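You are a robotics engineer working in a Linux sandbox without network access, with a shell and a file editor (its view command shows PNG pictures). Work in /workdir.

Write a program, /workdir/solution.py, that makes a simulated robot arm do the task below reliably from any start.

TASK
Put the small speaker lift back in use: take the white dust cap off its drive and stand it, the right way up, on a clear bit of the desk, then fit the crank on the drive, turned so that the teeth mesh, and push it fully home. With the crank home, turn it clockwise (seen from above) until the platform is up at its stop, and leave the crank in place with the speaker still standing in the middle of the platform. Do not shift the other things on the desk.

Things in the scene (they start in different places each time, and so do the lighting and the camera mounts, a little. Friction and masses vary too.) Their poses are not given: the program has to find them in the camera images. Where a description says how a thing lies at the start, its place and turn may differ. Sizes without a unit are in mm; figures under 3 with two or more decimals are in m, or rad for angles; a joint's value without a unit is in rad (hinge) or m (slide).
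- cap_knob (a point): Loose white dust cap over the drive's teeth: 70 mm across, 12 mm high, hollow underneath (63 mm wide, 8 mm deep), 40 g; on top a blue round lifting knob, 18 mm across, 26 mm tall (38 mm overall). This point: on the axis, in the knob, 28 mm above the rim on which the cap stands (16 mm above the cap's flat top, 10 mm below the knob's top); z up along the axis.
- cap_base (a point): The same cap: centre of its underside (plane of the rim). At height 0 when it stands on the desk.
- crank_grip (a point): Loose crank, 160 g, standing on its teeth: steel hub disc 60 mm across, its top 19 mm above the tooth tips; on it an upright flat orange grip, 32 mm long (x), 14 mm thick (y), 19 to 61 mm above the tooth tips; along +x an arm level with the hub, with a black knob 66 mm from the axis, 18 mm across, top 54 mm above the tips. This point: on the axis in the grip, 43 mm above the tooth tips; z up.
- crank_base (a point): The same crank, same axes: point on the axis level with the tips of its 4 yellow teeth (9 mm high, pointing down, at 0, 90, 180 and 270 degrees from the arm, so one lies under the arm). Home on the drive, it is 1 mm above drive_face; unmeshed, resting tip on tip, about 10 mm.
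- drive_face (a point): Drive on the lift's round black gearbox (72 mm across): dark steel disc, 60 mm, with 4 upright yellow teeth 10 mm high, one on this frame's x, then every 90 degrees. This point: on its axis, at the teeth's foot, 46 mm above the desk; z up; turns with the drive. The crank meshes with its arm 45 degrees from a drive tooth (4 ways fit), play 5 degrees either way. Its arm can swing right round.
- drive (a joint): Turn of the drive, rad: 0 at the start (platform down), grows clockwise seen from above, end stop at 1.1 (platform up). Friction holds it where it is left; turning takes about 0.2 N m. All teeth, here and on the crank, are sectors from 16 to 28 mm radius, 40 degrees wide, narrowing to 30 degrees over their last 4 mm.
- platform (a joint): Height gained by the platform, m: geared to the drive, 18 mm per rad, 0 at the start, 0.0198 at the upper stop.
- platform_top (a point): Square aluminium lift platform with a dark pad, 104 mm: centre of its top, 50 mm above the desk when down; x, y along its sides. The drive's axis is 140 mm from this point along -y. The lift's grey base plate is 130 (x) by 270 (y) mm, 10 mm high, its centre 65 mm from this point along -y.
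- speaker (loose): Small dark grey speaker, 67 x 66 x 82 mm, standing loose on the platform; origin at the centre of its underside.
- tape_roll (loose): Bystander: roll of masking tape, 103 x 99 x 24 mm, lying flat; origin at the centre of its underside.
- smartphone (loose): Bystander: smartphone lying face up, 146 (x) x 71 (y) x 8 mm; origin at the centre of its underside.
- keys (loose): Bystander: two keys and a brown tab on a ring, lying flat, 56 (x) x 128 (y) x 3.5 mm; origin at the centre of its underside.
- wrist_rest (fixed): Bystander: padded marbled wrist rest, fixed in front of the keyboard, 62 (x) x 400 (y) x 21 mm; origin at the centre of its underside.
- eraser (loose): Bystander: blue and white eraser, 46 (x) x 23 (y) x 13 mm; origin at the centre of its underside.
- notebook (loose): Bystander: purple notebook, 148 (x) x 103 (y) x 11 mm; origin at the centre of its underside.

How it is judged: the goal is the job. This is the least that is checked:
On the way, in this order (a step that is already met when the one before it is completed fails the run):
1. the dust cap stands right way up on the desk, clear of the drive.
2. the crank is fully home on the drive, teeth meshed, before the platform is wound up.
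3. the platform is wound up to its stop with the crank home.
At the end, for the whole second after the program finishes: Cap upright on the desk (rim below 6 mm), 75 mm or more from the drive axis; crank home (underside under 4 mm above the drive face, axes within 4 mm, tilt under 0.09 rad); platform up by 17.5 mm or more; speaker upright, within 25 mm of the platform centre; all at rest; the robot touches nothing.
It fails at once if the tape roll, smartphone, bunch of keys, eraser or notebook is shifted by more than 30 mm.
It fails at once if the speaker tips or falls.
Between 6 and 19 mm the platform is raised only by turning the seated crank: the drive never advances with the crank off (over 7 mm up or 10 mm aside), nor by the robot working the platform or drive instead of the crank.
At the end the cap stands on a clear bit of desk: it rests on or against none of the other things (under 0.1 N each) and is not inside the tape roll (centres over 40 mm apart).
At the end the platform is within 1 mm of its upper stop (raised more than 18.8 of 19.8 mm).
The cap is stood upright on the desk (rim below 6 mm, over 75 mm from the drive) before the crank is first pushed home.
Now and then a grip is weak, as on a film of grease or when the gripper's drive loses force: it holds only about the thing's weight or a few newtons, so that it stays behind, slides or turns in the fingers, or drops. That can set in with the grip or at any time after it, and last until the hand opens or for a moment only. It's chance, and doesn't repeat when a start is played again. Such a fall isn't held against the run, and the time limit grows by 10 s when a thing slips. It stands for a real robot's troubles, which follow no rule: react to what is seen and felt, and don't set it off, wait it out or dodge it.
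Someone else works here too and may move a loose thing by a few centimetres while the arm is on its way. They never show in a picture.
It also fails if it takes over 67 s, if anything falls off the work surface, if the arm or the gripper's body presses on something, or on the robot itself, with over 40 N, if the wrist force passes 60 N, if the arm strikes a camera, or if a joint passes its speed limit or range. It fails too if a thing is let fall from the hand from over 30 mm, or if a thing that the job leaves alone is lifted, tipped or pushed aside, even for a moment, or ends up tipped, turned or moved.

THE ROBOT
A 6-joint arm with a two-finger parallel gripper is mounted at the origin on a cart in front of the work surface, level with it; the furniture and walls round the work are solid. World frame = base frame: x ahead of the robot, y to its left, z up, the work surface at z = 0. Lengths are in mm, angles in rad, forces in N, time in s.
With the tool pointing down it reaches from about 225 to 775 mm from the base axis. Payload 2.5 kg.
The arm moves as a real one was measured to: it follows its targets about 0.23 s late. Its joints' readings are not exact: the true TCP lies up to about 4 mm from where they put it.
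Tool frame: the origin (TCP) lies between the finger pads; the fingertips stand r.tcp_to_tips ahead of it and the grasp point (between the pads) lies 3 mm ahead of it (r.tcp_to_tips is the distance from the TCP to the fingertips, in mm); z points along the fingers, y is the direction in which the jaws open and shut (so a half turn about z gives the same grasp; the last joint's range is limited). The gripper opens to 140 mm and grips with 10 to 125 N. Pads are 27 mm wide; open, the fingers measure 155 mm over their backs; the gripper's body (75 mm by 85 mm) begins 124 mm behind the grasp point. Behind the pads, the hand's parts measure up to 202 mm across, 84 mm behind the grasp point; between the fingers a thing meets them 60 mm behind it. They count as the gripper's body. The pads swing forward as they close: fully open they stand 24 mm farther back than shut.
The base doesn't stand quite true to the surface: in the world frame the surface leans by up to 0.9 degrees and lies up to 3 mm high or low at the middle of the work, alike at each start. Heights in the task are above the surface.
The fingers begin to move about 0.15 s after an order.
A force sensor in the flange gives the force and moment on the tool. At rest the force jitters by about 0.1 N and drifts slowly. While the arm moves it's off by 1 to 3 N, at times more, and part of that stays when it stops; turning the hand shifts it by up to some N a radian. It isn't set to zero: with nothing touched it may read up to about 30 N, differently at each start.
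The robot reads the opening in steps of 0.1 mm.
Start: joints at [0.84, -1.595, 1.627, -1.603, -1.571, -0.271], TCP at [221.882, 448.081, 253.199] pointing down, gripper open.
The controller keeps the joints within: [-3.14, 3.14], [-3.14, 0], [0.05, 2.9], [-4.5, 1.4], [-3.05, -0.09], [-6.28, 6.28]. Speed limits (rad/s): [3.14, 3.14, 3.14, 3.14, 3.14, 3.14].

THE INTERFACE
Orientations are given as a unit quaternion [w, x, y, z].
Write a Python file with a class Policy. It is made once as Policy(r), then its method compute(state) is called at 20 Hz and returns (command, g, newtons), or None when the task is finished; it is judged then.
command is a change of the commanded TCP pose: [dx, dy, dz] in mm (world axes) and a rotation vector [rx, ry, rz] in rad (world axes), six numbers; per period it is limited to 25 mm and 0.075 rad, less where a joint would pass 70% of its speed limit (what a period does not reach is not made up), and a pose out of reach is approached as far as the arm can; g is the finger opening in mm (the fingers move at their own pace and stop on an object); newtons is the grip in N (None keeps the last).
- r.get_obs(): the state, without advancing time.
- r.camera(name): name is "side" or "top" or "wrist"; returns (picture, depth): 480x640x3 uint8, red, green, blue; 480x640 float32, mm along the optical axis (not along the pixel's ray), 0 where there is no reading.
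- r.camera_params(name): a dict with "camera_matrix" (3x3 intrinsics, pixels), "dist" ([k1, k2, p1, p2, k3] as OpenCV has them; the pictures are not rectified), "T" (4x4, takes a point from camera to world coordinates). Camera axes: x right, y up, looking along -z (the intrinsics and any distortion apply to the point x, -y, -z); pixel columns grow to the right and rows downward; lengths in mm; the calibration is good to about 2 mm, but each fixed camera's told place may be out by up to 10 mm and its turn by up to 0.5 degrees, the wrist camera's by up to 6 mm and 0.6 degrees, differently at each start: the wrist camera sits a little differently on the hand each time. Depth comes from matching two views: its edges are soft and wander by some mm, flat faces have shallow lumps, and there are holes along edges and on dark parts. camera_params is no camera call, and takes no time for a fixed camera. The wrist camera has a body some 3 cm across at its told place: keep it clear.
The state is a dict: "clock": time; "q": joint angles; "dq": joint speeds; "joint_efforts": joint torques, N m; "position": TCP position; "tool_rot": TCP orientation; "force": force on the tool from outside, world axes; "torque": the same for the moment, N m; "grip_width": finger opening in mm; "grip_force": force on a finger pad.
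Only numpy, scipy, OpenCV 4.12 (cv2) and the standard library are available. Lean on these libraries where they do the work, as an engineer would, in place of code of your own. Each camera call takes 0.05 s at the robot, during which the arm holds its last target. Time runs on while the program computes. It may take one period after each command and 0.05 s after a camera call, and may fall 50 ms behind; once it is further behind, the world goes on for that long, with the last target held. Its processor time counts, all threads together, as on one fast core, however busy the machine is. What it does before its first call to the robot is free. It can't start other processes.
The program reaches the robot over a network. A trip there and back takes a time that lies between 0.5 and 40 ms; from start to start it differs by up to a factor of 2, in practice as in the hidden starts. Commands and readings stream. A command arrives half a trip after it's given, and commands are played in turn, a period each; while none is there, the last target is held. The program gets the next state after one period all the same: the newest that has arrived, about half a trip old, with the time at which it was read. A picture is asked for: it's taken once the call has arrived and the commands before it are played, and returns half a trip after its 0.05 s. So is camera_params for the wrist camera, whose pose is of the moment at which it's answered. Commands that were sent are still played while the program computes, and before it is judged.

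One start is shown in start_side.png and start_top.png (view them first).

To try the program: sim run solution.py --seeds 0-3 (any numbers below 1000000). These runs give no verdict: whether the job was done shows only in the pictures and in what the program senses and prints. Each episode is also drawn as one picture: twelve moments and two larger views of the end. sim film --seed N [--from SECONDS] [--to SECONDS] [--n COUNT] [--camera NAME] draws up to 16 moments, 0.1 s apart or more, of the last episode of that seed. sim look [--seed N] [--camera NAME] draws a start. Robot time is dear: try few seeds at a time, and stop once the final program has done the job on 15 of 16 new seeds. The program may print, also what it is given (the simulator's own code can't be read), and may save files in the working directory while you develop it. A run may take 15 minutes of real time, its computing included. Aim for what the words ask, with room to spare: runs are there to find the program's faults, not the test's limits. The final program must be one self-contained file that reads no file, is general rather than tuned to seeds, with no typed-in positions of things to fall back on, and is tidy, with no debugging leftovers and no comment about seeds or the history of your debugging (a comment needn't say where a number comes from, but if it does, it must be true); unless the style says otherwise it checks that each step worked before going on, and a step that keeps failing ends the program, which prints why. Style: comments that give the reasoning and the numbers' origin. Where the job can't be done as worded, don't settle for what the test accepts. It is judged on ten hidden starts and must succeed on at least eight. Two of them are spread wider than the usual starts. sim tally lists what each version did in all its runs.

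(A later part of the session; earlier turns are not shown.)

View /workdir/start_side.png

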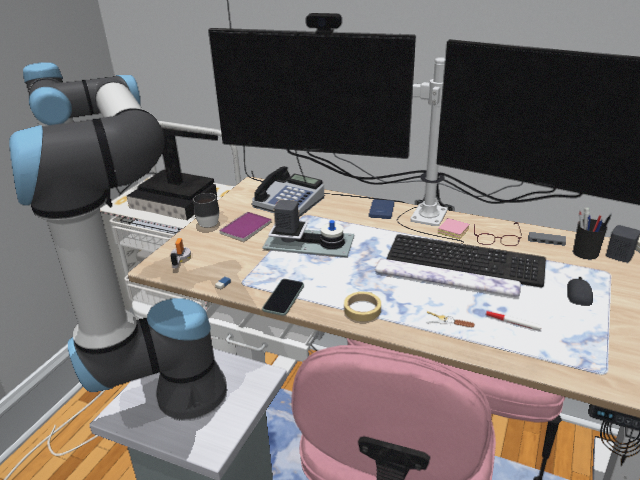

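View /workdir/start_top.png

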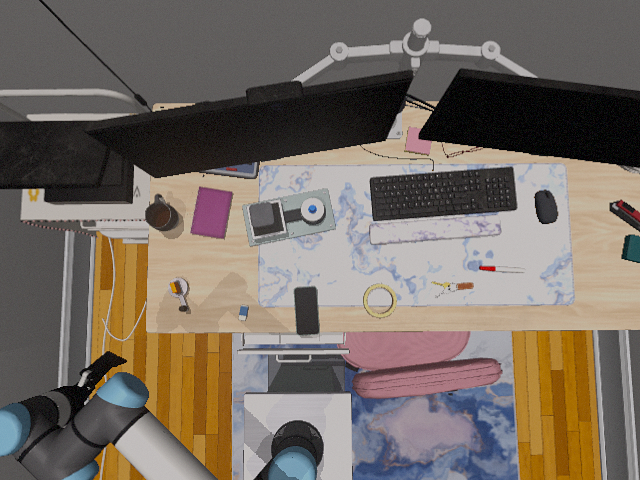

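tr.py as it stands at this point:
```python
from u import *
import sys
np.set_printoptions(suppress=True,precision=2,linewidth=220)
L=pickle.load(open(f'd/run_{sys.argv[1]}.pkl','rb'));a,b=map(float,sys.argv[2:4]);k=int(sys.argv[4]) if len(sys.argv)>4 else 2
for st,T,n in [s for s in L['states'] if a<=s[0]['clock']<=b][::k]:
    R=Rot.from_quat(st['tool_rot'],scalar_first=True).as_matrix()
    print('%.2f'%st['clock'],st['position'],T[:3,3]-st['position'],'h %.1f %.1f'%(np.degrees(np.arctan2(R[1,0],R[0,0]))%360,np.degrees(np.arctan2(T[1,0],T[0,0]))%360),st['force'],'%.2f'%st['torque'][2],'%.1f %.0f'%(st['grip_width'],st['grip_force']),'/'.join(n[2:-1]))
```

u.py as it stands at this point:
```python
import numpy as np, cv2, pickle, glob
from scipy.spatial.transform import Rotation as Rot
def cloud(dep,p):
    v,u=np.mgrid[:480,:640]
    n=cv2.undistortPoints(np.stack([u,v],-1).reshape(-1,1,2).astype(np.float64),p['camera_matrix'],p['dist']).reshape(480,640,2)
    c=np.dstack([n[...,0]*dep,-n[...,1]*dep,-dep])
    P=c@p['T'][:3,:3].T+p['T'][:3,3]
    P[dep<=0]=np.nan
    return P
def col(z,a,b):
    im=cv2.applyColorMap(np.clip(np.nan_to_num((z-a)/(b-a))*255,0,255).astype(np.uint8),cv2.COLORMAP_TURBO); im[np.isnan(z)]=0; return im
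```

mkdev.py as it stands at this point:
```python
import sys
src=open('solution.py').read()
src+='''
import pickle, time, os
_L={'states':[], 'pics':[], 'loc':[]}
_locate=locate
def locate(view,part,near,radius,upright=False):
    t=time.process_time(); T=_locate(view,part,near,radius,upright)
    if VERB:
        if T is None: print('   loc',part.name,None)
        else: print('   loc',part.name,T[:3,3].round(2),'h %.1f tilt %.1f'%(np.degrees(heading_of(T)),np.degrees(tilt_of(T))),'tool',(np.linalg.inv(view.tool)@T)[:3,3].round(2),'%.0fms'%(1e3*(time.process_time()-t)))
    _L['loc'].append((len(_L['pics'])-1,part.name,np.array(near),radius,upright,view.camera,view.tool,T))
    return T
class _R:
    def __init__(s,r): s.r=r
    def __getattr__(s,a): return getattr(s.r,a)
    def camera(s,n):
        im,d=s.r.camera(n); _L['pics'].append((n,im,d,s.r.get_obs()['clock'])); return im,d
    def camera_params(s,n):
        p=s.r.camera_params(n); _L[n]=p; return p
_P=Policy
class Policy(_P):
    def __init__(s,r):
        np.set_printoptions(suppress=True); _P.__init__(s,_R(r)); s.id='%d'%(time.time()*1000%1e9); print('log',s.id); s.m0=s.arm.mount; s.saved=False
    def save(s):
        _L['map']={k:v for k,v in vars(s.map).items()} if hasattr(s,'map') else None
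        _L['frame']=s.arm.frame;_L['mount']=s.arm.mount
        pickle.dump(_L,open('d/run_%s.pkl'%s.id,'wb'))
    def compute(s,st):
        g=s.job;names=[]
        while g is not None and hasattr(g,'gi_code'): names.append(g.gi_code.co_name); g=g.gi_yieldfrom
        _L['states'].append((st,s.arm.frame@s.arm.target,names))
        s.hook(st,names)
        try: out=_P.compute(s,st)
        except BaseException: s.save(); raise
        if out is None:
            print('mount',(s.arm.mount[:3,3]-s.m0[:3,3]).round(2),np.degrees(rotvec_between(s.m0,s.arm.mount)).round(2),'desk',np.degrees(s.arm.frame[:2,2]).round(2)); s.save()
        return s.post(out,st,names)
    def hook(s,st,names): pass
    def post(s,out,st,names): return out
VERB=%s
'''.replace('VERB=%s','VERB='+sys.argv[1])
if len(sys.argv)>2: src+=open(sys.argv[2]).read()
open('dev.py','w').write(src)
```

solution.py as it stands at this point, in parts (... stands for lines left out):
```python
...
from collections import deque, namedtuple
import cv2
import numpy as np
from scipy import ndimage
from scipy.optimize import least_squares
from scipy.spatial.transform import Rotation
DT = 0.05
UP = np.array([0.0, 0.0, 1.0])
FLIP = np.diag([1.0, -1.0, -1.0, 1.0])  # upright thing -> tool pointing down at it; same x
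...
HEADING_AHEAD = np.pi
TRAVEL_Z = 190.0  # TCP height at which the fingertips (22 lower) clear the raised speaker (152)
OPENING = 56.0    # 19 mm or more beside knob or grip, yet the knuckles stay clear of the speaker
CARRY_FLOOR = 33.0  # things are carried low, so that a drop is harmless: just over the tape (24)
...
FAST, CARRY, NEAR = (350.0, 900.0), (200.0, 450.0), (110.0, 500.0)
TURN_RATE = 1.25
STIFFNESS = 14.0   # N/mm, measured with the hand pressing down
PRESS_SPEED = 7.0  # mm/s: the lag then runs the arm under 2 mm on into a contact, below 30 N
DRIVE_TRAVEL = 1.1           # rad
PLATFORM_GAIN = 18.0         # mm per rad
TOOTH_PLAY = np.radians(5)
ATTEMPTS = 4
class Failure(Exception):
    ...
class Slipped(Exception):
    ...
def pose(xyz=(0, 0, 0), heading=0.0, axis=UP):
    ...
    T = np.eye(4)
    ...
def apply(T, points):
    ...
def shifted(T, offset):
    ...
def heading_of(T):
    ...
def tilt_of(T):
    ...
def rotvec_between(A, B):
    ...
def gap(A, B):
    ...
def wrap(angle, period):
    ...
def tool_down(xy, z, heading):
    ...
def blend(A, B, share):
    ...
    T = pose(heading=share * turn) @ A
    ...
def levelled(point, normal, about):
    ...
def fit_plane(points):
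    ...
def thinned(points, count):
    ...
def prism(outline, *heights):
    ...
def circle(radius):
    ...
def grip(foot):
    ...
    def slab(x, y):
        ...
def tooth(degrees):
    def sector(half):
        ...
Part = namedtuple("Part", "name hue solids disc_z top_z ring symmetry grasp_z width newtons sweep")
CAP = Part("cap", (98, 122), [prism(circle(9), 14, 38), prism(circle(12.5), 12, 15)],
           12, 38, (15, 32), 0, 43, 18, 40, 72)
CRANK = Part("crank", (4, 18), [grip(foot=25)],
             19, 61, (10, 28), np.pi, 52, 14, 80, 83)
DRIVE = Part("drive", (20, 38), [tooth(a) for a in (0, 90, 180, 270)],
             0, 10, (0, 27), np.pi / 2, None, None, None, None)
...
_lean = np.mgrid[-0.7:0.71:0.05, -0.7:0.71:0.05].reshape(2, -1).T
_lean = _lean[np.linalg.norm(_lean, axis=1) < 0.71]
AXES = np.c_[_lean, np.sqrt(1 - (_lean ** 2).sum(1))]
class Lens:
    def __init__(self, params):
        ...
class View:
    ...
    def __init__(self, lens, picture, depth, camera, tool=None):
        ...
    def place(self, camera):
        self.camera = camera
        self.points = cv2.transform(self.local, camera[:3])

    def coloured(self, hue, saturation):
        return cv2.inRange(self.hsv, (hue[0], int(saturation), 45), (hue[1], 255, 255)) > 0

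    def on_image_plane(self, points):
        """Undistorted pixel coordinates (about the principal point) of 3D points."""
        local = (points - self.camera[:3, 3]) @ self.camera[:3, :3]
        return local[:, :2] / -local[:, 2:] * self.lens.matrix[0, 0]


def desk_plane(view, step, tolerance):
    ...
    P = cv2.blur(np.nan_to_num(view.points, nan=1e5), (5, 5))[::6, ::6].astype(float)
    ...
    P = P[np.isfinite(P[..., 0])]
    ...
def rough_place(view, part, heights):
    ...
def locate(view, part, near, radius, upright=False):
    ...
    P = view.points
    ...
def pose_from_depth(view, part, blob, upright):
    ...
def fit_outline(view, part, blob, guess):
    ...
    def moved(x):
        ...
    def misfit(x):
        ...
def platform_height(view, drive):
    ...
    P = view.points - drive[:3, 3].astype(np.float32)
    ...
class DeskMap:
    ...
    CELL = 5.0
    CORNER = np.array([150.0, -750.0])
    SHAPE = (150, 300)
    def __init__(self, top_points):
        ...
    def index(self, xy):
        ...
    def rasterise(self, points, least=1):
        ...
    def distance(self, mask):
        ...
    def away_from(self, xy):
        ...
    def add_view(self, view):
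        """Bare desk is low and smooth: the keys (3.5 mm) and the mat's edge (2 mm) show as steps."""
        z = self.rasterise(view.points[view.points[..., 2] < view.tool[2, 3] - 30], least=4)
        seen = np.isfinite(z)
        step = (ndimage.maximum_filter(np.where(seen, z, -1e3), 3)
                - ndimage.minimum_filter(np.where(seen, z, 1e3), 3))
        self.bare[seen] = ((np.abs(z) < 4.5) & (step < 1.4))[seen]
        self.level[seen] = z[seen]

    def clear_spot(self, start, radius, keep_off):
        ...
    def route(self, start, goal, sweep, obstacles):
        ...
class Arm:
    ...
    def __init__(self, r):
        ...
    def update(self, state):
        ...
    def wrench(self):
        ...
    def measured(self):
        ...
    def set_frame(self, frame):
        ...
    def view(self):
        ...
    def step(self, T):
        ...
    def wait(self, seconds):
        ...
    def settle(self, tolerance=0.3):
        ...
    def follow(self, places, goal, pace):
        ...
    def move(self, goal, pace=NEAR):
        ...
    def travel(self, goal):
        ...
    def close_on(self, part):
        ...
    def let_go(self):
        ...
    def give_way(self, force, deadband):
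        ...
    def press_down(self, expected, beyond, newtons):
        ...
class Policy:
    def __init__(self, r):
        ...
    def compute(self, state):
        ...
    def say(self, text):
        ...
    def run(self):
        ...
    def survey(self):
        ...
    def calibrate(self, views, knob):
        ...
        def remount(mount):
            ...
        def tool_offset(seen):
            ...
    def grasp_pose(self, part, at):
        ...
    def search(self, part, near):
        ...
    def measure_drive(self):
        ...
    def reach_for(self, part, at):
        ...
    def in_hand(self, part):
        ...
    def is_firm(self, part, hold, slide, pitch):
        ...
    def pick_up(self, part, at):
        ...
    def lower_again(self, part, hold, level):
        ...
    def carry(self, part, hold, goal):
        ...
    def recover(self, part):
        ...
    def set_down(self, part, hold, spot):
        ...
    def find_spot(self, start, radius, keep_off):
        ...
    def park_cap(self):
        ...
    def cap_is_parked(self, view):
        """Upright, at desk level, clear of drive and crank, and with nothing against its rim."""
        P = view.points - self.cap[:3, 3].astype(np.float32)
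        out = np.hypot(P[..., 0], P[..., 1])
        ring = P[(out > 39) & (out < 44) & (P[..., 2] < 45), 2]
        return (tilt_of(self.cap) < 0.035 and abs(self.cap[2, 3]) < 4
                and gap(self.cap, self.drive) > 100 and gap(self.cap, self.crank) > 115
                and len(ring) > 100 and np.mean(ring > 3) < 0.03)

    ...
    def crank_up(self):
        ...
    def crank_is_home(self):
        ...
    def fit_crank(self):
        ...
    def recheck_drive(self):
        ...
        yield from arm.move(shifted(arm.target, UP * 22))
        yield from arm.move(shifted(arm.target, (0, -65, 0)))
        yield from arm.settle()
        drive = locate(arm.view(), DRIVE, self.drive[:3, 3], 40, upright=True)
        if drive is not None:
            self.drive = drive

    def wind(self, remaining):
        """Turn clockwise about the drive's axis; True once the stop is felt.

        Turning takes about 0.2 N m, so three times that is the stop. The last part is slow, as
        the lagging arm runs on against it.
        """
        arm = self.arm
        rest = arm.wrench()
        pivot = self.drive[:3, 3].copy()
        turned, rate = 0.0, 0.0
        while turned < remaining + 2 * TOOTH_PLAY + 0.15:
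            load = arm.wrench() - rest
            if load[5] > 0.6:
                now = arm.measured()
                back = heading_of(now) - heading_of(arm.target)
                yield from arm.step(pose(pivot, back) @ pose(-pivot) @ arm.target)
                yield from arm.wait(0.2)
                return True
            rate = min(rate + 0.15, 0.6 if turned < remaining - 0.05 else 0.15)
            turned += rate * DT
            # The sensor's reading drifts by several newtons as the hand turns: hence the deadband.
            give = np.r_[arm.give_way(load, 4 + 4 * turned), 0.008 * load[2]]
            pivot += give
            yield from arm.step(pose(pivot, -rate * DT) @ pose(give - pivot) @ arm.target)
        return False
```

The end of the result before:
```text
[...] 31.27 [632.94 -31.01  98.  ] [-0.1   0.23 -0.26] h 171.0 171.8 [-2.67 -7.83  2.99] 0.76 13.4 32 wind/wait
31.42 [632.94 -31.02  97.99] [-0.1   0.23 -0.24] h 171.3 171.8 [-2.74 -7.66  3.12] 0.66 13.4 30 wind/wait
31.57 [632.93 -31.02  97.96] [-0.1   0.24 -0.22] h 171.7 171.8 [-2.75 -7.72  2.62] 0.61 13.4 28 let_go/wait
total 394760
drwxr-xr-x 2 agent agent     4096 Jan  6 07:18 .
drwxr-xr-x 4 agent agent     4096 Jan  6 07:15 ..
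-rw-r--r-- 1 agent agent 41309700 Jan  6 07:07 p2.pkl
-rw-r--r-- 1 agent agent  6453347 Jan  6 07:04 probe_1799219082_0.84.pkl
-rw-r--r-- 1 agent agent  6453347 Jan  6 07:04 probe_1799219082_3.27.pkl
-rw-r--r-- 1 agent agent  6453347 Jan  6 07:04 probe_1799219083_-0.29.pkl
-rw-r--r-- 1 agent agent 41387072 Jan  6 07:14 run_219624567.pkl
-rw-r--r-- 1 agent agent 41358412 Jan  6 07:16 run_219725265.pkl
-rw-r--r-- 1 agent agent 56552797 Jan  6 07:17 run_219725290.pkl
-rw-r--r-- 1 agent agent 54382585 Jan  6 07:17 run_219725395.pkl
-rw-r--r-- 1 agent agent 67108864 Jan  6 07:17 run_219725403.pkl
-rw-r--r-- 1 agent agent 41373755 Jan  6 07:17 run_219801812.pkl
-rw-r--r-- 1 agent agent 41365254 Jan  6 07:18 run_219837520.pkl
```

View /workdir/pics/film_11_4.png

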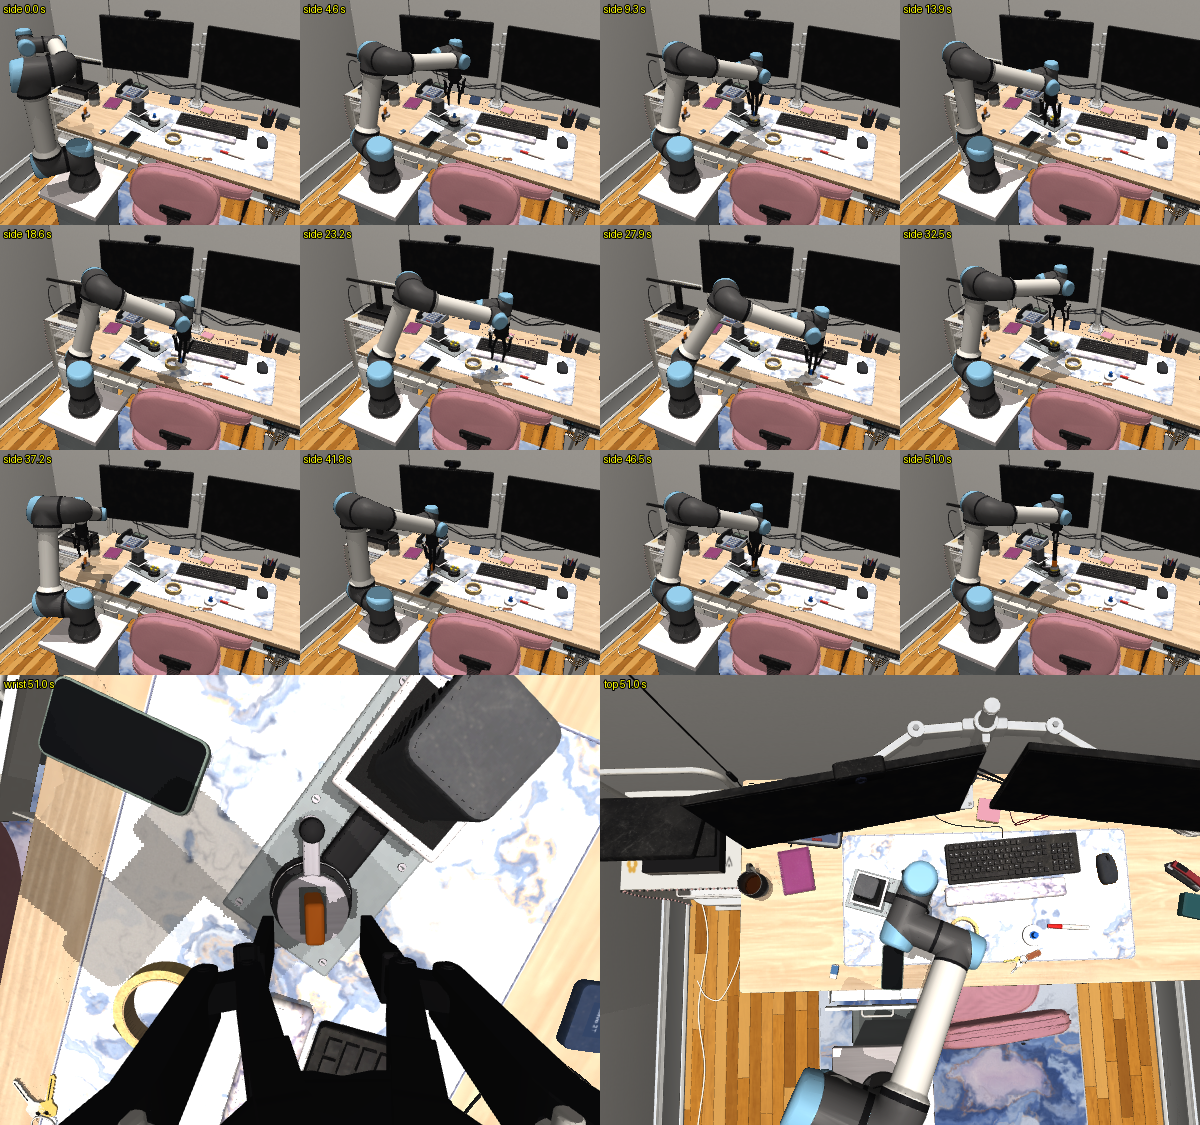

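```bash
cd /workdir; python3 tr.py 219725395 8 10 2; python3 tr.py 219837520 19 27 6; python3 - <<'E'
s=open('solution.py').read()
a=s.index("    def wind(self")
s=s[:a]+'''    def wind(self, remaining):
        """Turn clockwise about the drive's axis; True once the stop is felt.

        The torque reading drifts by up to 0.5 N m per radian of the hand's turn, so the stop is
        told by a sharp rise: within 0.12 rad, well over the 0.2 N m that turning takes. The last
        part is slow, as the lagging arm runs on against the stop.
        """
        arm = self.arm
        rest = arm.wrench()
        pivot = self.drive[:3, 3].copy()
        turned, rate, angles, torques = 0.0, 0.0, [], []
        while turned < remaining + 2 * TOOTH_PLAY + 0.15:
            load = arm.wrench() - rest
            angles.append(turned)
            torques.append(load[5])
            if load[5] - np.interp(turned - 0.12, angles, torques) > 0.5:
                back = heading_of(arm.measured()) - heading_of(arm.target)
                yield from arm.step(pose(pivot, back) @ pose(-pivot) @ arm.target)
                yield from arm.wait(0.2)
                return True
            if arm.state["grip_width"] > CRANK.width + 2.5:
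                self.say("the crank turns in the fingers")
                return False
            rate = min(rate + 0.15, 0.6 if turned < remaining - 0.05 else 0.15)
            turned += rate * DT
            # The force reading drifts as well, by some newtons: hence the growing deadband.
            give = np.r_[arm.give_way(load, 4 + 4 * turned), 0.008 * load[2]]
            pivot += give
            yield from arm.step(pose(pivot, -rate * DT) @ pose(give - pivot) @ arm.target)
        return False
'''
s=s.replace('''        ring = P[(out > 39) & (out < 44) & (P[..., 2] < 45), 2]
''','''        ring = P[(out > 40) & (out < 45) & view.off_the_hand(), 2]
''')
s=s.replace("view.points[view.points[..., 2] < view.tool[2, 3] - 30]","view.points[view.off_the_hand()]")
s=s.replace('''    def on_image_plane(''','''    def off_the_hand(self):
        """Pixels with a depth that belongs neither to the fingers nor to their blurred edges."""
        z = self.points[..., 2]
        hand = (z > self.tool[2, 3] - 30).astype(np.uint8)
        return np.isfinite(z) & (cv2.dilate(hand, np.ones((15, 15))) == 0)

    def on_image_plane(''')
open('solution.py','w').write(s)
s=open('mkdev.py').read()
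s=s.replace("_L['pics'].append((n,im,d,","_L['pics'].append((n,cv2.imencode('.jpg',im,[1,97])[1] if 0 else im,(np.clip(d,0,3000)*20).astype(np.uint16),")
s=s.replace("pickle.dump(_L,open('d/run_%s.pkl'%s.id,'wb'))","P=_L['pics'];_L['pics']=P[:30];pickle.dump(_L,open('d/run_%s.pkl'%s.id,'wb'));pickle.dump(P[30:65],open('d/more_%s.pkl'%s.id,'wb'))")
s=s.replace("        s.hook(st,names)","""        w=bool(s.arm.holding) and st['grip_force']<0.7*s.arm.newtons
        if w and not getattr(s,'w',0): print('  WEAK %.2f'%st['clock'],s.arm.holding.name,round(st['grip_force']),'/'.join(names[2:]))
        s.w=w
        s.hook(st,names)""")
open('mkdev.py','w').write(s)
E
rm d/run_219725403.pkl; python3 mkdev.py False; sim run dev.py --seeds 8-15
```

```text
8.03 [ 642.78 -101.78   91.22] [ 0.01  0.   -0.17] h 180.0 180.0 [-1.66 -0.24 -9.36] 0.04 56.0 0 pick_up/close_on/wait
8.12 [ 642.79 -101.78   91.12] [ 0.   -0.   -0.07] h 180.0 180.0 [-1.53  0.09 -9.16] 0.05 56.0 0 pick_up/close_on/wait
8.22 [ 642.79 -101.78   91.08] [ 0.    0.   -0.03] h 180.0 180.0 [-1.87 -0.2  -9.48] 0.03 35.8 0 pick_up/close_on/wait
8.32 [ 642.88 -101.82   91.25] [-0.09  0.04 -0.2 ] h 180.0 180.0 [-1.57 -0.23 -8.45] 0.05 15.2 39 pick_up/close_on/wait
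8.43 [ 642.92 -101.81   91.27] [-0.13  0.03  0.41] h 180.0 180.0 [-1.55 -0.25 -7.43] 0.03 15.2 39 pick_up/move/follow
8.53 [ 642.79 -101.78   91.34] [-0.08 -0.03  5.31] h 180.0 180.0 [ -1.53  -0.31 -10.39] 0.03 15.2 39 pick_up/move/follow
8.62 [ 642.65 -101.76   92.87] [-0.04 -0.09 10.46] h 180.0 180.0 [ -1.88  -0.63 -10.47] 0.03 17.7 3 pick_up/move/follow
8.72 [ 642.67 -101.82   96.91] [-0.08 -0.04  8.15] h 180.0 180.0 [ -0.92  -0.18 -11.19] 0.03 17.7 2 pick_up/move/follow
8.82 [ 642.71 -101.87  100.91] [-0.12  0.01  4.14] h 180.0 180.0 [-1.4  -0.5  -9.71] 0.02 17.7 1 pick_up/settle
8.93 [ 642.68 -101.88  103.19] [-0.09  0.03  1.86] h 180.0 180.0 [ -1.34  -0.09 -10.31] 0.02 17.7 1 pick_up/settle
9.08 [ 642.61 -101.86  104.55] [-0.02  0.01  0.15] h 180.0 180.0 [ -1.53   0.29 -10.31] 0.03 17.6 2 pick_up/lower_again/press_down
9.18 [ 642.62 -101.88  104.76] [-0.01  0.02 -0.76] h 180.0 180.0 [ -1.6   -0.12 -10.23] 0.02 17.6 2 pick_up/lower_again/press_down
9.28 [ 642.62 -101.86  104.56] [-0.01  0.02 -1.26] h 180.0 180.0 [ -1.51  -0.41 -10.  ] 0.03 17.6 2 pick_up/lower_again/press_down
9.38 [ 642.62 -101.86  104.07] [ 0.    0.01 -1.47] h 180.0 180.0 [-2.2  -0.07 -9.47] 0.03 17.6 2 pick_up/lower_again/press_down
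9.48 [ 642.63 -101.85  103.46] [ 0.01  0.01 -1.56] h 180.0 180.0 [-2.22 -0.02 -9.43] 0.04 17.6 2 pick_up/lower_again/press_down
9.58 [ 642.64 -101.84  102.8 ] [ 0.01  0.01 -1.6 ] h 180.0 180.0 [-1.98 -0.27 -9.39] 0.03 17.6 2 pick_up/lower_again/press_down
9.68 [ 642.65 -101.83  102.12] [ 0.   -0.   -1.26] h 180.0 180.0 [-1.65  0.02 -8.98] 0.04 17.6 2 pick_up/lower_again/press_down
9.78 [ 642.64 -101.82  101.5 ] [ 0.   -0.01 -0.64] h 180.0 180.0 [-2.09  0.1  -9.12] 0.02 17.7 2 pick_up/lower_again/press_down
9.88 [ 642.65 -101.81  101.15] [-0.   -0.02 -0.3 ] h 180.0 180.0 [-1.94  0.34 -9.54] 0.04 17.7 2 pick_up/lower_again/press_down
9.98 [ 642.65 -101.8   100.99] [-0.   -0.03 -0.14] h 180.0 180.0 [-2.18  0.09 -9.49] 0.04 17.7 2 pick_up/lower_again/press_down
19.02 [ 455.   -270.06  112.61] [ -0.52  -1.22 -20.35] h 199.5 198.7 [-1.67 -6.88 -0.41] 0.02 56.0 0 fit_crank/pick_up/reach_for/travel/move/follow
19.32 [ 454.49 -271.16   94.04] [-0.02 -0.13 -1.78] h 198.7 198.7 [-2.28 -6.59  0.56] 0.02 56.0 0 fit_crank/pick_up/reach_for/travel/settle
19.69 [ 454.48 -271.28   92.33] [ 0.   -0.   -0.69] h 198.7 198.7 [-3.1  -6.46  0.53] 0.01 56.0 0 fit_crank/pick_up/reach_for/move/follow
19.99 [ 454.62 -271.34   86.01] [ -0.03   0.26 -20.17] h 198.7 198.8 [-3.43 -6.69  1.78] -0.00 56.0 0 fit_crank/pick_up/reach_for/move/follow
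20.29 [ 454.66 -271.09   60.47] [ -0.     0.14 -10.82] h 198.8 198.8 [-3.42 -6.43  0.46] 0.02 56.0 0 fit_crank/pick_up/reach_for/move/follow
20.59 [ 454.63 -270.94   50.61] [ 0.03 -0.01 -0.96] h 198.8 198.8 [-2.97 -6.84  1.02] 0.01 56.0 0 fit_crank/pick_up/reach_for/settle
20.96 [ 454.65 -270.95   49.68] [ 0.   -0.   -0.04] h 198.8 198.8 [-2.95 -6.87  1.16] 0.01 50.1 0 fit_crank/pick_up/close_on/wait
21.26 [ 454.85 -271.14   49.96] [-0.2   0.18  0.3 ] h 198.8 198.8 [-3.11 -7.21  5.62] 0.01 11.2 79 fit_crank/pick_up/move/follow
21.56 [ 454.42 -270.88   55.  ] [ 0.03 -0.15  8.65] h 198.8 198.8 [-2.89 -6.47 -1.81] 0.02 12.8 32 fit_crank/pick_up/move/follow
21.93 [ 454.38 -270.94   63.02] [ 0.06 -0.09  1.19] h 198.8 198.9 [-2.22 -6.51 -1.62] 0.00 12.8 32 fit_crank/carry/follow
22.23 [ 454.18 -270.86   69.05] [-2.88  8.01 13.39] h 199.5 201.8 [-3.27 -6.34 -1.29] 0.01 12.8 32 fit_crank/carry/follow
22.53 [ 447.15 -247.95   80.98] [-10.04  41.26   1.57] h 203.3 208.0 [-3.36 -8.04 -0.96] -0.00 12.8 32 fit_crank/carry/follow
22.83 [ 437.21 -193.44   82.61] [-0.73 46.47  0.27] h 209.3 214.4 [-2.37 -7.24 -0.25] 0.01 12.8 32 fit_crank/carry/follow
23.13 [ 442.21 -135.2    82.98] [18.31 42.4   1.01] h 215.7 220.8 [-3.84 -7.2  -1.27] -0.02 12.8 32 fit_crank/carry/follow
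23.43 [469.36 -87.51  93.24] [30.76 26.38 22.19] h 222.2 227.2 [-3.04 -7.48 -1.82] -0.04 12.8 32 fit_crank/carry/follow
23.73 [512.88 -57.78 114.86] [43.04 16.67  4.08] h 228.6 233.7 [-3.22 -7.19 -0.59] -0.04 12.8 32 fit_crank/carry/follow
24.03 [568.47 -40.24 119.32] [42.7   7.69  0.47] h 235.0 239.6 [-3.17 -9.49 -1.56] -0.06 12.8 32 fit_crank/carry/follow
24.33 [615.58 -32.83 119.91] [17.09  1.85  0.2 ] h 240.1 241.9 [-2.6  -8.81 -0.48] -0.06 12.8 32 fit_crank/carry/follow
24.63 [630.86 -31.13 119.85] [1.81 0.15 0.26] h 241.8 241.9 [-3.58 -8.52 -0.89] -0.08 12.8 32 fit_crank/carry/settle
25.00 [632.5  -30.97 119.76] [ 0.2  -0.06 -4.84] h 241.9 241.9 [-2.41 -9.01 -0.59] -0.06 12.8 32 fit_crank/move/follow
25.30 [632.53 -31.02 114.33] [ 0.18 -0.04 -1.16] h 241.9 242.0 [-2.59 -8.89 -0.77] -0.07 12.8 32 fit_crank/settle
25.60 [632.58 -31.03 113.  ] [ 0.14 -0.02 -0.88] h 241.9 242.0 [-2.67 -8.92  0.03] -0.06 12.8 32 fit_crank/press_down
25.90 [632.6  -31.01 111.41] [ 0.16 -0.03 -1.39] h 241.9 242.0 [-2.67 -8.58 -1.  ] -0.06 12.8 32 fit_crank/press_down
26.20 [632.63 -31.   109.37] [ 0.15 -0.03 -1.45] h 241.9 242.0 [-3.11 -8.49 -1.13] -0.06 12.8 32 fit_crank/press_down
26.50 [632.65 -30.99 107.26] [ 0.16 -0.03 -1.44] h 241.9 242.0 [-2.41 -8.81 -0.92] -0.05 12.8 32 fit_crank/press_down
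26.80 [632.69 -30.97 105.17] [ 0.16 -0.03 -1.45] h 242.0 242.0 [-2.15 -8.58 -1.5 ] -0.06 12.8 32 fit_crank/press_down
seed 8: ran (36.31 s, 0.33 s of it while the program computed)
  peaks (forces smoothed over 0.04 s; joint_speed as a share of its limit): {'wrist_N': 16.8, 'joint_speed': 0.45}; upsets: ['crank was moved 16 mm at 17.6 s']
  printed:
    log 220004680
     14.2 s  the cap stands on the desk
     30.0 s  the crank is pushed home (0.4 mm over the face, felt: True)
     35.0 s  the crank is home, the platform up by 19.4 mm
     35.0 s  done
    mount [1.19 2.2  0.  ] [ 0.34  0.15 -0.  ] desk [-0.8  -0.32]
seed 9: ran (36.94 s, 0.31 s of it while the program computed)
  peaks (forces smoothed over 0.04 s; joint_speed as a share of its limit): {'wrist_N': 14.63, 'joint_speed': 0.42}; upsets: ['crank was moved 22 mm at 18.1 s']
  printed:
    log 220004792
     14.5 s  the cap stands on the desk
     30.6 s  the crank is pushed home (0.5 mm over the face, felt: True)
     35.6 s  the crank is home, the platform up by 19.8 mm
     35.6 s  done
    mount [ 1.03 -2.76  0.  ] [ 0.17 -0.33 -0.  ] desk [-0.83 -0.29]
seed 10: ran (39.08 s, 0.32 s of it while the program computed)
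  peaks (forces smoothed over 0.04 s; joint_speed as a share of its limit): {'wrist_N': 16.67, 'joint_speed': 0.43}
  printed:
    log 220004683
      WEAK 9.35 cap 6 set_down/carry/follow/step
     14.2 s  the cap stands on the desk
      WEAK 21.80 crank 25 fit_crank/pick_up/settle/step
     23.6 s  no firm grip on the crank: gripping again
     32.8 s  the crank is pushed home (0.5 mm over the face, felt: True)
     37.7 s  the crank is home, the platform up by 20.1 mm
     37.7 s  done
    mount [3.55 2.36 0.  ] [-0.24  0.04  0.  ] desk [-0.81 -0.32]
seed 11: ran (37.81 s, 0.44 s of it while the program computed)
  peaks (forces smoothed over 0.04 s; joint_speed as a share of its limit): {'wrist_N': 16.29, 'joint_speed': 0.45}
  printed:
    log 220005082
     14.2 s  the cap stands on the desk
      WEAK 21.18 crank 19 fit_crank/pick_up/move/follow/step
     22.6 s  no firm grip on the crank: gripping again
     31.4 s  the crank is pushed home (0.6 mm over the face, felt: True)
     36.4 s  the crank is home, the platform up by 20.1 mm
     36.4 s  done
    mount [ 4.75 -1.13  0.  ] [ 0.53  0.1  -0.  ] desk [-0.85 -0.32]
seed 12: ran (34.53 s, 0.44 s of it while the program computed)
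  peaks (forces smoothed over 0.04 s; joint_speed as a share of its limit): {'wrist_N': 16.76, 'joint_speed': 0.44}
  printed:
    log 220092594
     14.1 s  the cap stands on the desk
      WEAK 23.32 crank 16 fit_crank/carry/follow/step
     28.1 s  the crank is pushed home (0.7 mm over the face, felt: True)
     33.1 s  the crank is home, the platform up by 20.2 mm
     33.1 s  done
    mount [-1.43 -0.88  0.  ] [-0.24  0.1   0.  ] desk [-0.86 -0.32]
seed 13: ran (34.83 s, 0.28 s of it while the program computed)
  peaks (forces smoothed over 0.04 s; joint_speed as a share of its limit): {'wrist_N': 17.35, 'joint_speed': 0.47}; upsets: ['crank was moved 32 mm at 0.6 s']
  printed:
    log 220096594
     14.0 s  the cap stands on the desk
     28.5 s  the crank is pushed home (0.7 mm over the face, felt: True)
     33.5 s  the crank is home, the platform up by 20.0 mm
     33.5 s  done
    mount [ 1.67 -2.97  0.  ] [ 0.34 -0.32 -0.  ] desk [-0.86 -0.32]
seed 14: ran (35.67 s, 0.3 s of it while the program computed)
  peaks (forces smoothed over 0.04 s; joint_speed as a share of its limit): {'wrist_N': 13.22, 'joint_speed': 0.42}
  printed:
    log 220106549
     14.1 s  the cap stands on the desk
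      WEAK 22.08 crank 46 fit_crank/pick_up/move/follow/step
     29.1 s  the crank is pushed home (0.9 mm over the face, felt: False)
     34.3 s  the crank is home, the platform up by 19.9 mm
     34.3 s  done
    mount [ 3.18 -2.78  0.  ] [-0.23 -0.08  0.  ] desk [-0.83 -0.35]
seed 15: ran (33.53 s, 0.18 s of it while the program computed)
  peaks (forces smoothed over 0.04 s; joint_speed as a share of its limit): {'wrist_N': 16.47, 'joint_speed': 0.48}
  printed:
    log 220115869
     13.8 s  the cap stands on the desk
     27.3 s  the crank is pushed home (0.6 mm over the face, felt: True)
     32.2 s  the crank is home, the platform up by 20.3 mm
     32.2 s  done
    mount [-1.75  4.29  0.  ] [-0.15  0.56  0.  ] desk [-0.86 -0.32]
seed 8 drawn, picture: /workdir/pics/film_19_8.png
seed 9 drawn, picture: /workdir/pics/film_19_9.png
seed 10 drawn, picture: /workdir/pics/film_19_10.png
seed 11 drawn, picture: /workdir/pics/film_19_11.png
seed 12 drawn, picture: /workdir/pics/film_19_12.png
seed 13 drawn, picture: /workdir/pics/film_19_13.png
seed 14 drawn, picture: /workdir/pics/film_19_14.png
seed 15 drawn, picture: /workdir/pics/film_19_15.png
8 run
```

```bash
cd /workdir; python3 tr.py 220092594 23 26 2; echo; python3 tr.py 220004683 9.1 12.5 3;echo;  python3 tr.py 220004683 21.5 23.8 3; cat > lc.py <<'E'
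from u import *
import sys
np.set_printoptions(suppress=True,precision=2,linewidth=220)
L=pickle.load(open(f'd/run_{sys.argv[1]}.pkl','rb'))
try: L['pics']+=pickle.load(open(f'd/more_{sys.argv[1]}.pkl','rb'))
except: pass
for i,n,near,r,up,cam,tool,T in L['loc']:
    print(i,'%.1f'%L['pics'][i][3],n,None if T is None else (T[:3,3],'tilt %.1f'%np.degrees(np.arccos(min(1,T[2,2]))),'h %.0f'%np.degrees(np.arctan2(T[1,0],T[0,0])),(np.linalg.inv(tool)@T)[:3,3]))
if len(sys.argv)>2:
    I=[L['pics'][int(i)][1][...,::-1] for i in sys.argv[2:]];I+=[I[0]*0]*(-len(I)%3)
    cv2.imwrite('m.png',np.vstack([np.hstack(I[i:i+3]) for i in range(0,len(I),3)]))
E
python3 lc.py 220092594; python3 lc.py 220004683
```

```text
23.02 [ 450.49 -215.13   94.41] [-1.5  38.05 -7.54] h 123.0 130.3 [ 4.05  6.92 -1.95] -0.24 10.9 78 fit_crank/carry/follow
23.12 [ 449.79 -199.13   91.23] [ 1.2  41.94 -4.22] h 126.2 133.6 [ 2.61  7.74 -3.3 ] -0.24 10.9 78 fit_crank/carry/follow
23.22 [ 450.22 -181.14   88.93] [ 4.85 43.52 -1.75] h 129.4 137.0 [ 1.71  8.36 -2.76] -0.24 10.9 78 fit_crank/carry/follow
23.32 [ 452.18 -162.28   87.88] [ 9.42 43.54 -0.49] h 132.7 140.3 [ 3.65  8.14 -2.31] -0.24 13.4 16 fit_crank/carry/follow
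23.42 [ 456.06 -143.31   87.52] [14.67 42.34  0.1 ] h 136.0 143.6 [ 3.29  8.63 -3.99] -0.17 10.0 84 fit_crank/carry/follow
23.52 [ 462.09 -124.79   87.46] [19.65 39.21  4.22] h 139.3 146.9 [ 3.55  7.59 -4.22] -0.17 10.0 84 fit_crank/carry/follow
23.62 [ 470.21 -107.41   88.49] [23.19 34.19 13.72] h 142.6 150.3 [ 4.34  8.33 -4.99] -0.18 10.0 84 fit_crank/carry/follow
23.72 [480.04 -92.13  93.32] [26.47 29.72 19.43] h 146.0 153.6 [ 4.05  7.27 -4.62] -0.15 10.0 84 fit_crank/carry/follow
23.82 [491.36 -78.95 101.13] [29.8  26.03 20.78] h 149.3 156.9 [ 3.19  7.53 -3.81] -0.12 10.0 84 fit_crank/carry/follow
23.92 [504.19 -67.51 110.06] [34.8  23.59 12.34] h 152.6 160.2 [ 3.65  8.06 -2.12] -0.08 10.0 84 fit_crank/carry/follow
24.02 [518.96 -57.3  116.63] [38.64 20.69  6.09] h 155.9 163.6 [ 2.43  7.89 -3.46] -0.11 10.0 84 fit_crank/carry/follow
24.12 [535.43 -48.28 120.15] [41.31 17.45  2.89] h 159.3 166.9 [ 3.04  7.64 -2.89] -0.07 10.0 84 fit_crank/carry/follow
24.22 [553.19 -40.61 121.97] [43.01 14.34  1.39] h 162.6 170.2 [ 4.04  7.88 -3.06] -0.06 10.0 84 fit_crank/carry/follow
24.32 [571.81 -34.28 122.96] [43.38 11.42  0.71] h 165.9 173.4 [ 3.88  6.7  -2.77] 0.01 10.0 84 fit_crank/carry/follow
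24.42 [590.76 -29.21 123.55] [39.49  8.44  0.35] h 169.2 175.9 [ 4.36  7.47 -3.59] -0.00 10.0 84 fit_crank/carry/follow
24.52 [608.52 -25.36 123.87] [32.37  5.79  0.2 ] h 172.2 177.7 [ 5.14  8.12 -2.86] -0.01 10.0 84 fit_crank/carry/follow
24.62 [623.5  -22.62 124.  ] [23.57  3.65  0.17] h 174.8 178.7 [ 5.2   7.94 -2.41] 0.02 10.0 84 fit_crank/carry/follow
24.72 [634.78 -20.82 124.01] [13.98  2.02  0.18] h 176.7 179.0 [ 5.31  7.67 -2.41] 0.05 10.0 84 fit_crank/carry/follow
24.82 [641.98 -19.76 123.98] [6.79 0.95 0.22] h 177.9 179.0 [ 4.59  8.61 -3.39] 0.03 10.0 84 fit_crank/carry/settle
24.92 [645.67 -19.2  123.98] [3.09 0.4  0.21] h 178.5 179.0 [ 4.87  8.29 -4.04] 0.06 10.0 84 fit_crank/carry/settle
25.02 [647.37 -18.96 123.97] [1.4  0.16 0.22] h 178.8 179.0 [ 5.11  7.9  -3.9 ] 0.06 10.0 84 fit_crank/carry/settle
25.12 [648.14 -18.86 124.  ] [0.63 0.05 0.19] h 178.9 179.0 [ 4.5   8.17 -3.81] 0.03 10.0 84 fit_crank/carry/settle
25.27 [648.54 -18.79 124.  ] [-0.08 -0.   -0.79] h 179.0 179.0 [ 4.62  7.96 -3.86] 0.04 10.0 84 fit_crank/move/follow
25.38 [648.66 -18.84 123.71] [-0.34  0.05 -0.92] h 179.0 179.0 [ 4.53  8.05 -3.88] 0.02 10.0 84 fit_crank/move/follow
25.48 [648.43 -18.78 123.15] [-0.1  -0.01 -0.36] h 179.0 179.0 [ 4.33  7.83 -3.5 ] 0.05 10.0 84 fit_crank/settle
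25.57 [648.27 -18.76 122.88] [ 0.05 -0.03 -0.08] h 179.0 179.0 [ 4.87  8.56 -2.99] 0.04 10.0 84 fit_crank/settle
25.68 [648.25 -18.76 122.77] [ 0.07 -0.02  0.02] h 179.0 179.0 [ 4.24  8.99 -2.84] 0.02 10.0 84 fit_crank/settle
25.77 [648.22 -18.76 122.67] [ 0.11 -0.03 -0.22] h 179.0 179.0 [ 3.99  8.89 -2.87] 0.01 10.0 84 fit_crank/press_down
25.88 [648.23 -18.77 122.56] [ 0.11 -0.02 -0.81] h 179.0 179.0 [ 4.22  8.79 -3.09] 0.02 10.0 84 fit_crank/press_down
25.98 [648.23 -18.76 122.19] [ 0.12 -0.02 -1.15] h 179.0 179.0 [ 4.22  8.69 -3.02] 0.01 10.0 84 fit_crank/press_down

9.20 [ 657.52 -113.01  103.65] [-0.02 -0.    1.06] h 180.0 180.0 [4.95 8.65 5.84] 0.07 15.2 39 set_down/carry/follow
9.35 [ 657.41 -113.01  104.59] [-4.58 -1.25  3.71] h 180.0 180.0 [5.18 8.68 4.87] 0.07 17.4 6 set_down/carry/follow
9.50 [ 654.14 -113.9   106.8 ] [-19.26  -5.11   1.22] h 180.0 180.0 [5.67 8.57 5.91] 0.07 14.6 44 set_down/carry/follow
9.65 [ 641.65 -117.33  107.68] [-33.83  -8.83  -0.09] h 180.0 180.0 [ 5.32 10.36  6.5 ] 0.07 14.6 44 set_down/carry/follow
9.80 [ 619.98 -123.34  107.84] [-41.17 -10.49  -0.7 ] h 180.0 180.0 [4.65 8.43 6.9 ] 0.08 14.6 44 set_down/carry/follow
9.95 [ 593.31 -130.63  107.7 ] [-43.51 -10.87  -1.01] h 180.0 180.0 [5.07 9.37 6.26] 0.07 14.6 44 set_down/carry/follow
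10.10 [ 565.06 -138.25  107.16] [-38.99  -9.51  -9.71] h 180.0 180.0 [4.02 8.69 6.82] 0.08 14.6 44 set_down/carry/follow
10.25 [ 539.81 -144.88  101.53] [-27.79  -6.57 -13.09] h 180.0 180.0 [3.69 7.89 7.1 ] 0.07 14.6 44 set_down/carry/follow
10.40 [ 521.58 -149.36   93.23] [-15.3   -3.6   -8.48] h 180.0 180.0 [5.56 9.28 6.43] 0.09 14.6 44 set_down/carry/follow
10.55 [ 511.42 -151.76   87.68] [-5.21 -1.21 -2.97] h 180.0 180.0 [4.68 8.98 5.97] 0.10 14.6 44 set_down/carry/settle
10.70 [ 507.76 -152.64   85.61] [-1.54 -0.33 -0.9 ] h 180.0 180.0 [4.58 9.44 6.36] 0.09 14.6 44 set_down/carry/settle
10.92 [ 506.43 -152.91   84.82] [-0.2  -0.06 -0.73] h 180.0 180.0 [4.91 8.99 7.55] 0.06 14.6 44 set_down/lower_again/move/follow
11.07 [ 506.33 -152.98   83.99] [ 0.03  0.06 -9.22] h 180.0 180.0 [4.38 9.15 6.85] 0.09 14.6 44 set_down/lower_again/move/follow
11.22 [ 506.46 -152.97   77.92] [  0.13   0.14 -19.54] h 180.0 180.0 [4.55 9.48 6.49] 0.08 14.6 44 set_down/lower_again/move/follow
11.37 [ 506.61 -152.93   65.7 ] [  0.11   0.15 -16.41] h 180.0 180.0 [4.16 8.86 6.85] 0.09 14.6 44 set_down/lower_again/move/follow
11.52 [ 506.61 -152.8    55.15] [ 0.12  0.02 -6.4 ] h 180.0 180.0 [4.85 8.98 6.26] 0.07 14.6 44 set_down/lower_again/settle
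11.67 [ 506.64 -152.76   50.6 ] [ 0.09 -0.02 -1.85] h 180.0 180.0 [4.61 9.9  6.55] 0.10 14.6 44 set_down/lower_again/settle
11.82 [ 506.68 -152.75   49.24] [ 0.05 -0.02 -0.84] h 180.0 180.0 [4.95 9.61 6.35] 0.10 14.6 44 set_down/lower_again/press_down
11.97 [ 506.71 -152.76   48.63] [ 0.04 -0.01 -1.28] h 180.0 180.0 [4.97 9.53 6.6 ] 0.11 14.6 44 set_down/lower_again/press_down
12.12 [ 506.72 -152.76   47.78] [ 0.04 -0.01 -1.49] h 180.0 180.0 [5.24 9.69 7.23] 0.08 14.6 44 set_down/lower_again/press_down
12.27 [ 506.73 -152.75   46.79] [ 0.05 -0.01 -1.55] h 180.0 180.0 [5.13 8.8  6.76] 0.08 14.6 44 set_down/lower_again/press_down
12.42 [ 506.74 -152.75   45.76] [ 0.05 -0.01 -1.56] h 180.0 180.0 [5.29 8.52 7.3 ] 0.07 14.6 44 set_down/lower_again/press_down

21.50 [ 519.2  -376.55   47.79] [-0.14  0.03  5.22] h 256.8 256.8 [ 6.88 10.88  5.45] -0.41 11.3 80 fit_crank/pick_up/move/follow
21.65 [ 518.91 -376.35   50.88] [ 0.03 -0.21 10.3 ] h 256.8 256.8 [ 5.62 11.07  4.63] -0.40 11.3 79 fit_crank/pick_up/move/follow
21.80 [ 518.95 -376.49   57.08] [-0.02 -0.07  4.33] h 256.8 256.8 [ 6.26 11.19  4.64] -0.40 13.3 25 fit_crank/pick_up/settle
21.95 [ 518.9  -376.49   59.98] [ 0.04 -0.08  1.43] h 256.8 256.8 [ 6.78 10.74  4.96] -0.41 10.7 84 fit_crank/pick_up/settle
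22.17 [ 518.89 -376.49   60.84] [ 0.11 -0.05 -3.56] h 256.8 256.8 [ 6.87 10.65  4.92] -0.41 10.7 84 fit_crank/pick_up/lower_again/move/follow
22.32 [ 518.89 -376.44   58.86] [ 0.11 -0.1  -1.94] h 256.8 256.8 [ 6.34 11.38  4.97] -0.42 10.7 84 fit_crank/pick_up/lower_again/settle
22.47 [ 518.88 -376.41   57.37] [ 0.12 -0.12 -0.45] h 256.8 256.8 [ 6.74 11.28  5.12] -0.44 10.7 84 fit_crank/pick_up/lower_again/settle
22.62 [ 518.91 -376.43   56.82] [ 0.11 -0.1  -0.95] h 256.8 256.8 [ 6.38 11.4   5.35] -0.43 10.7 84 fit_crank/pick_up/lower_again/press_down
22.77 [ 518.93 -376.43   56.09] [ 0.1  -0.1  -1.27] h 256.8 256.8 [ 6.59 11.2   5.07] -0.41 10.7 84 fit_crank/pick_up/lower_again/press_down
22.92 [ 518.94 -376.42   55.13] [ 0.11 -0.11 -1.36] h 256.8 256.8 [ 5.91 11.17  5.32] -0.41 10.7 84 fit_crank/pick_up/lower_again/press_down
23.07 [ 518.95 -376.41   54.1 ] [ 0.11 -0.11 -1.39] h 256.8 256.8 [ 6.32 11.52  5.29] -0.45 10.7 84 fit_crank/pick_up/lower_again/press_down
23.22 [ 518.96 -376.4    53.06] [ 0.12 -0.1  -1.39] h 256.8 256.8 [ 6.3  11.23  5.03] -0.41 10.7 84 fit_crank/pick_up/lower_again/press_down
23.37 [ 519.12 -376.55   52.36] [-0.03  0.05 -1.75] h 256.8 256.8 [ 5.23 12.06 11.75] -0.43 10.7 85 fit_crank/pick_up/lower_again/press_down
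23.52 [ 519.32 -376.74   52.27] [-0.25  0.23 -0.09] h 256.8 256.8 [ 5.31 12.19 13.94] -0.42 10.7 85 fit_crank/pick_up/lower_again/press_down/wait
23.67 [ 519.26 -376.74   52.38] [-0.19  0.23 -0.19] h 256.8 256.8 [ 6.38 10.77  9.88] -0.42 10.7 85 fit_crank/pick_up/let_go/wait
2 5.1 cap (array([648.82, -17.08,  53.57]), 'tilt 0.9', 'h -0', array([ -3.53,  -1.39, 126.52]))
2 5.1 cap (array([647.71, -19.2 ,  53.61]), 'tilt 1.1', 'h -0', array([  3.66,  -4.1 , 126.39]))
2 5.1 cap (array([650.06, -18.54,  48.15]), 'tilt 0.2', 'h 0', array([  2.24,  -4.98, 126.4 ]))
3 7.0 cap (array([649.92, -18.41,  48.21]), 'tilt 0.2', 'h -0', array([ 0.15,  0.12, 72.02]))
4 7.9 cap (array([650.  , -18.44,  48.16]), 'tilt 0.2', 'h 0', array([ 0.05, -0.03, 43.28]))
5 9.0 cap (array([649.98, -18.44,  61.39]), 'tilt 0.1', 'h -0', array([ 0.1 , -0.04, 43.09]))
6 10.7 cap (array([ 587.58, -147.27,   56.29]), 'tilt 0.1', 'h 0', array([ 0.12, -0.04, 43.07]))
7 14.1 cap (array([ 587.56, -147.79,    0.2 ]), 'tilt 0.1', 'h -0', array([ -0.09,  -0.27, 112.31]))
9 15.9 drive (array([650.41, -18.13,  46.43]), 'tilt 0.0', 'h 44', array([-0.49,  0.26, 79.88]))
10 18.0 crank (array([ 453.38, -235.58,   -0.11]), 'tilt 0.1', 'h -66', array([  5.87, -16.15, 190.12]))
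11 20.1 crank (array([ 453.36, -235.1 ,   -0.01]), 'tilt 0.3', 'h -66', array([ 0.43,  0.18, 94.97]))
12 21.2 crank (array([ 453.54, -235.18,   -0.09]), 'tilt 0.2', 'h -66', array([-0.06, -0.07, 52.41]))
13 22.3 crank (array([ 454.17, -234.42,   12.86]), 'tilt 0.3', 'h -60', array([ 0.31,  0.84, 52.3 ]))
14 25.2 crank (array([648.1 , -16.72,  60.67]), 'tilt 2.3', 'h 6', array([ 2.19,  1.39, 57.87]))
15 28.1 crank (array([650.57, -16.8 ,  47.13]), 'tilt 0.4', 'h 6', array([ 2.54,  1.43, 57.9 ]))
16 33.1 crank (array([649.64, -18.21,  47.29]), 'tilt 0.3', 'h -68', array([  4.74,  -0.79, 111.75]))
2 5.4 cap (array([ 659.15, -117.01,   47.25]), 'tilt 0.8', 'h -0', array([ -9.89,  -3.6 , 132.82]))
2 5.4 cap (array([ 662.54, -111.97,   47.19]), 'tilt 0.9', 'h -0', array([ -2.4 ,  -8.62, 132.81]))
2 5.4 cap (array([ 659.04, -112.54,   47.79]), 'tilt 0.1', 'h -0', array([  1.15,  -6.26, 132.81]))
3 7.1 cap (array([ 659.05, -112.55,   47.74]), 'tilt 0.2', 'h 0', array([-0.02, -0.02, 72.13]))
4 8.1 cap (array([ 658.97, -112.41,   47.63]), 'tilt 0.2', 'h 0', array([ 0.01,  0.03, 43.37]))
5 9.2 cap (array([ 659.12, -112.58,   60.82]), 'tilt 0.1', 'h 0', array([-0.11, -0.14, 43.18]))
6 10.9 cap (array([ 508.17, -152.56,   39.49]), 'tilt 0.4', 'h -0', array([-0.45, -0.16, 48.36]))
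7 14.2 cap (array([ 507.81, -152.91,   -0.09]), 'tilt 0.3', 'h 0', array([ -0.47,  -0.39, 117.33]))
9 16.1 drive (array([ 659.48, -112.21,   46.13]), 'tilt 0.0', 'h 15', array([-0.55,  0.13, 79.78]))
10 18.2 crank (array([ 519.86, -376.33,   -0.23]), 'tilt 0.5', 'h 76', array([  1.09,  -0.05, 190.22]))
11 19.8 crank (array([ 519.97, -376.48,   -0.57]), 'tilt 0.3', 'h 77', array([ 0.13, -0.16, 95.47]))
12 20.9 crank (array([ 519.85, -376.27,   -0.79]), 'tilt 0.1', 'h 78', array([ 0.07, -0.04, 52.56]))
13 22.0 crank (array([ 519.22, -374.72,    8.19]), 'tilt 1.7', 'h 81', array([-1.24,  0.85, 56.35]))
14 25.0 crank (array([ 520.35, -375.11,   -0.37]), 'tilt 0.2', 'h 78', array([-1.26, -0.22, 94.43]))
15 26.0 crank (array([ 520.37, -375.27,   -0.73]), 'tilt 0.1', 'h 78', array([-0.04, -0.12, 52.68]))
16 27.2 crank (array([ 519.81, -375.41,   12.24]), 'tilt 0.3', 'h 80', array([ 0.27,  0.32, 52.5 ]))
17 29.7 crank (array([ 659.25, -112.03,   65.97]), 'tilt 0.5', 'h 61', array([-0.08,  0.15, 52.44]))
18 32.8 crank (array([ 659.96, -112.45,   46.66]), 'tilt 0.3', 'h 62', array([-0.  ,  0.04, 52.44]))
19 37.6 crank (array([ 658.76, -112.53,   46.92]), 'tilt 0.1', 'h -7', array([  0.5 ,  -0.43, 106.42]))
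```

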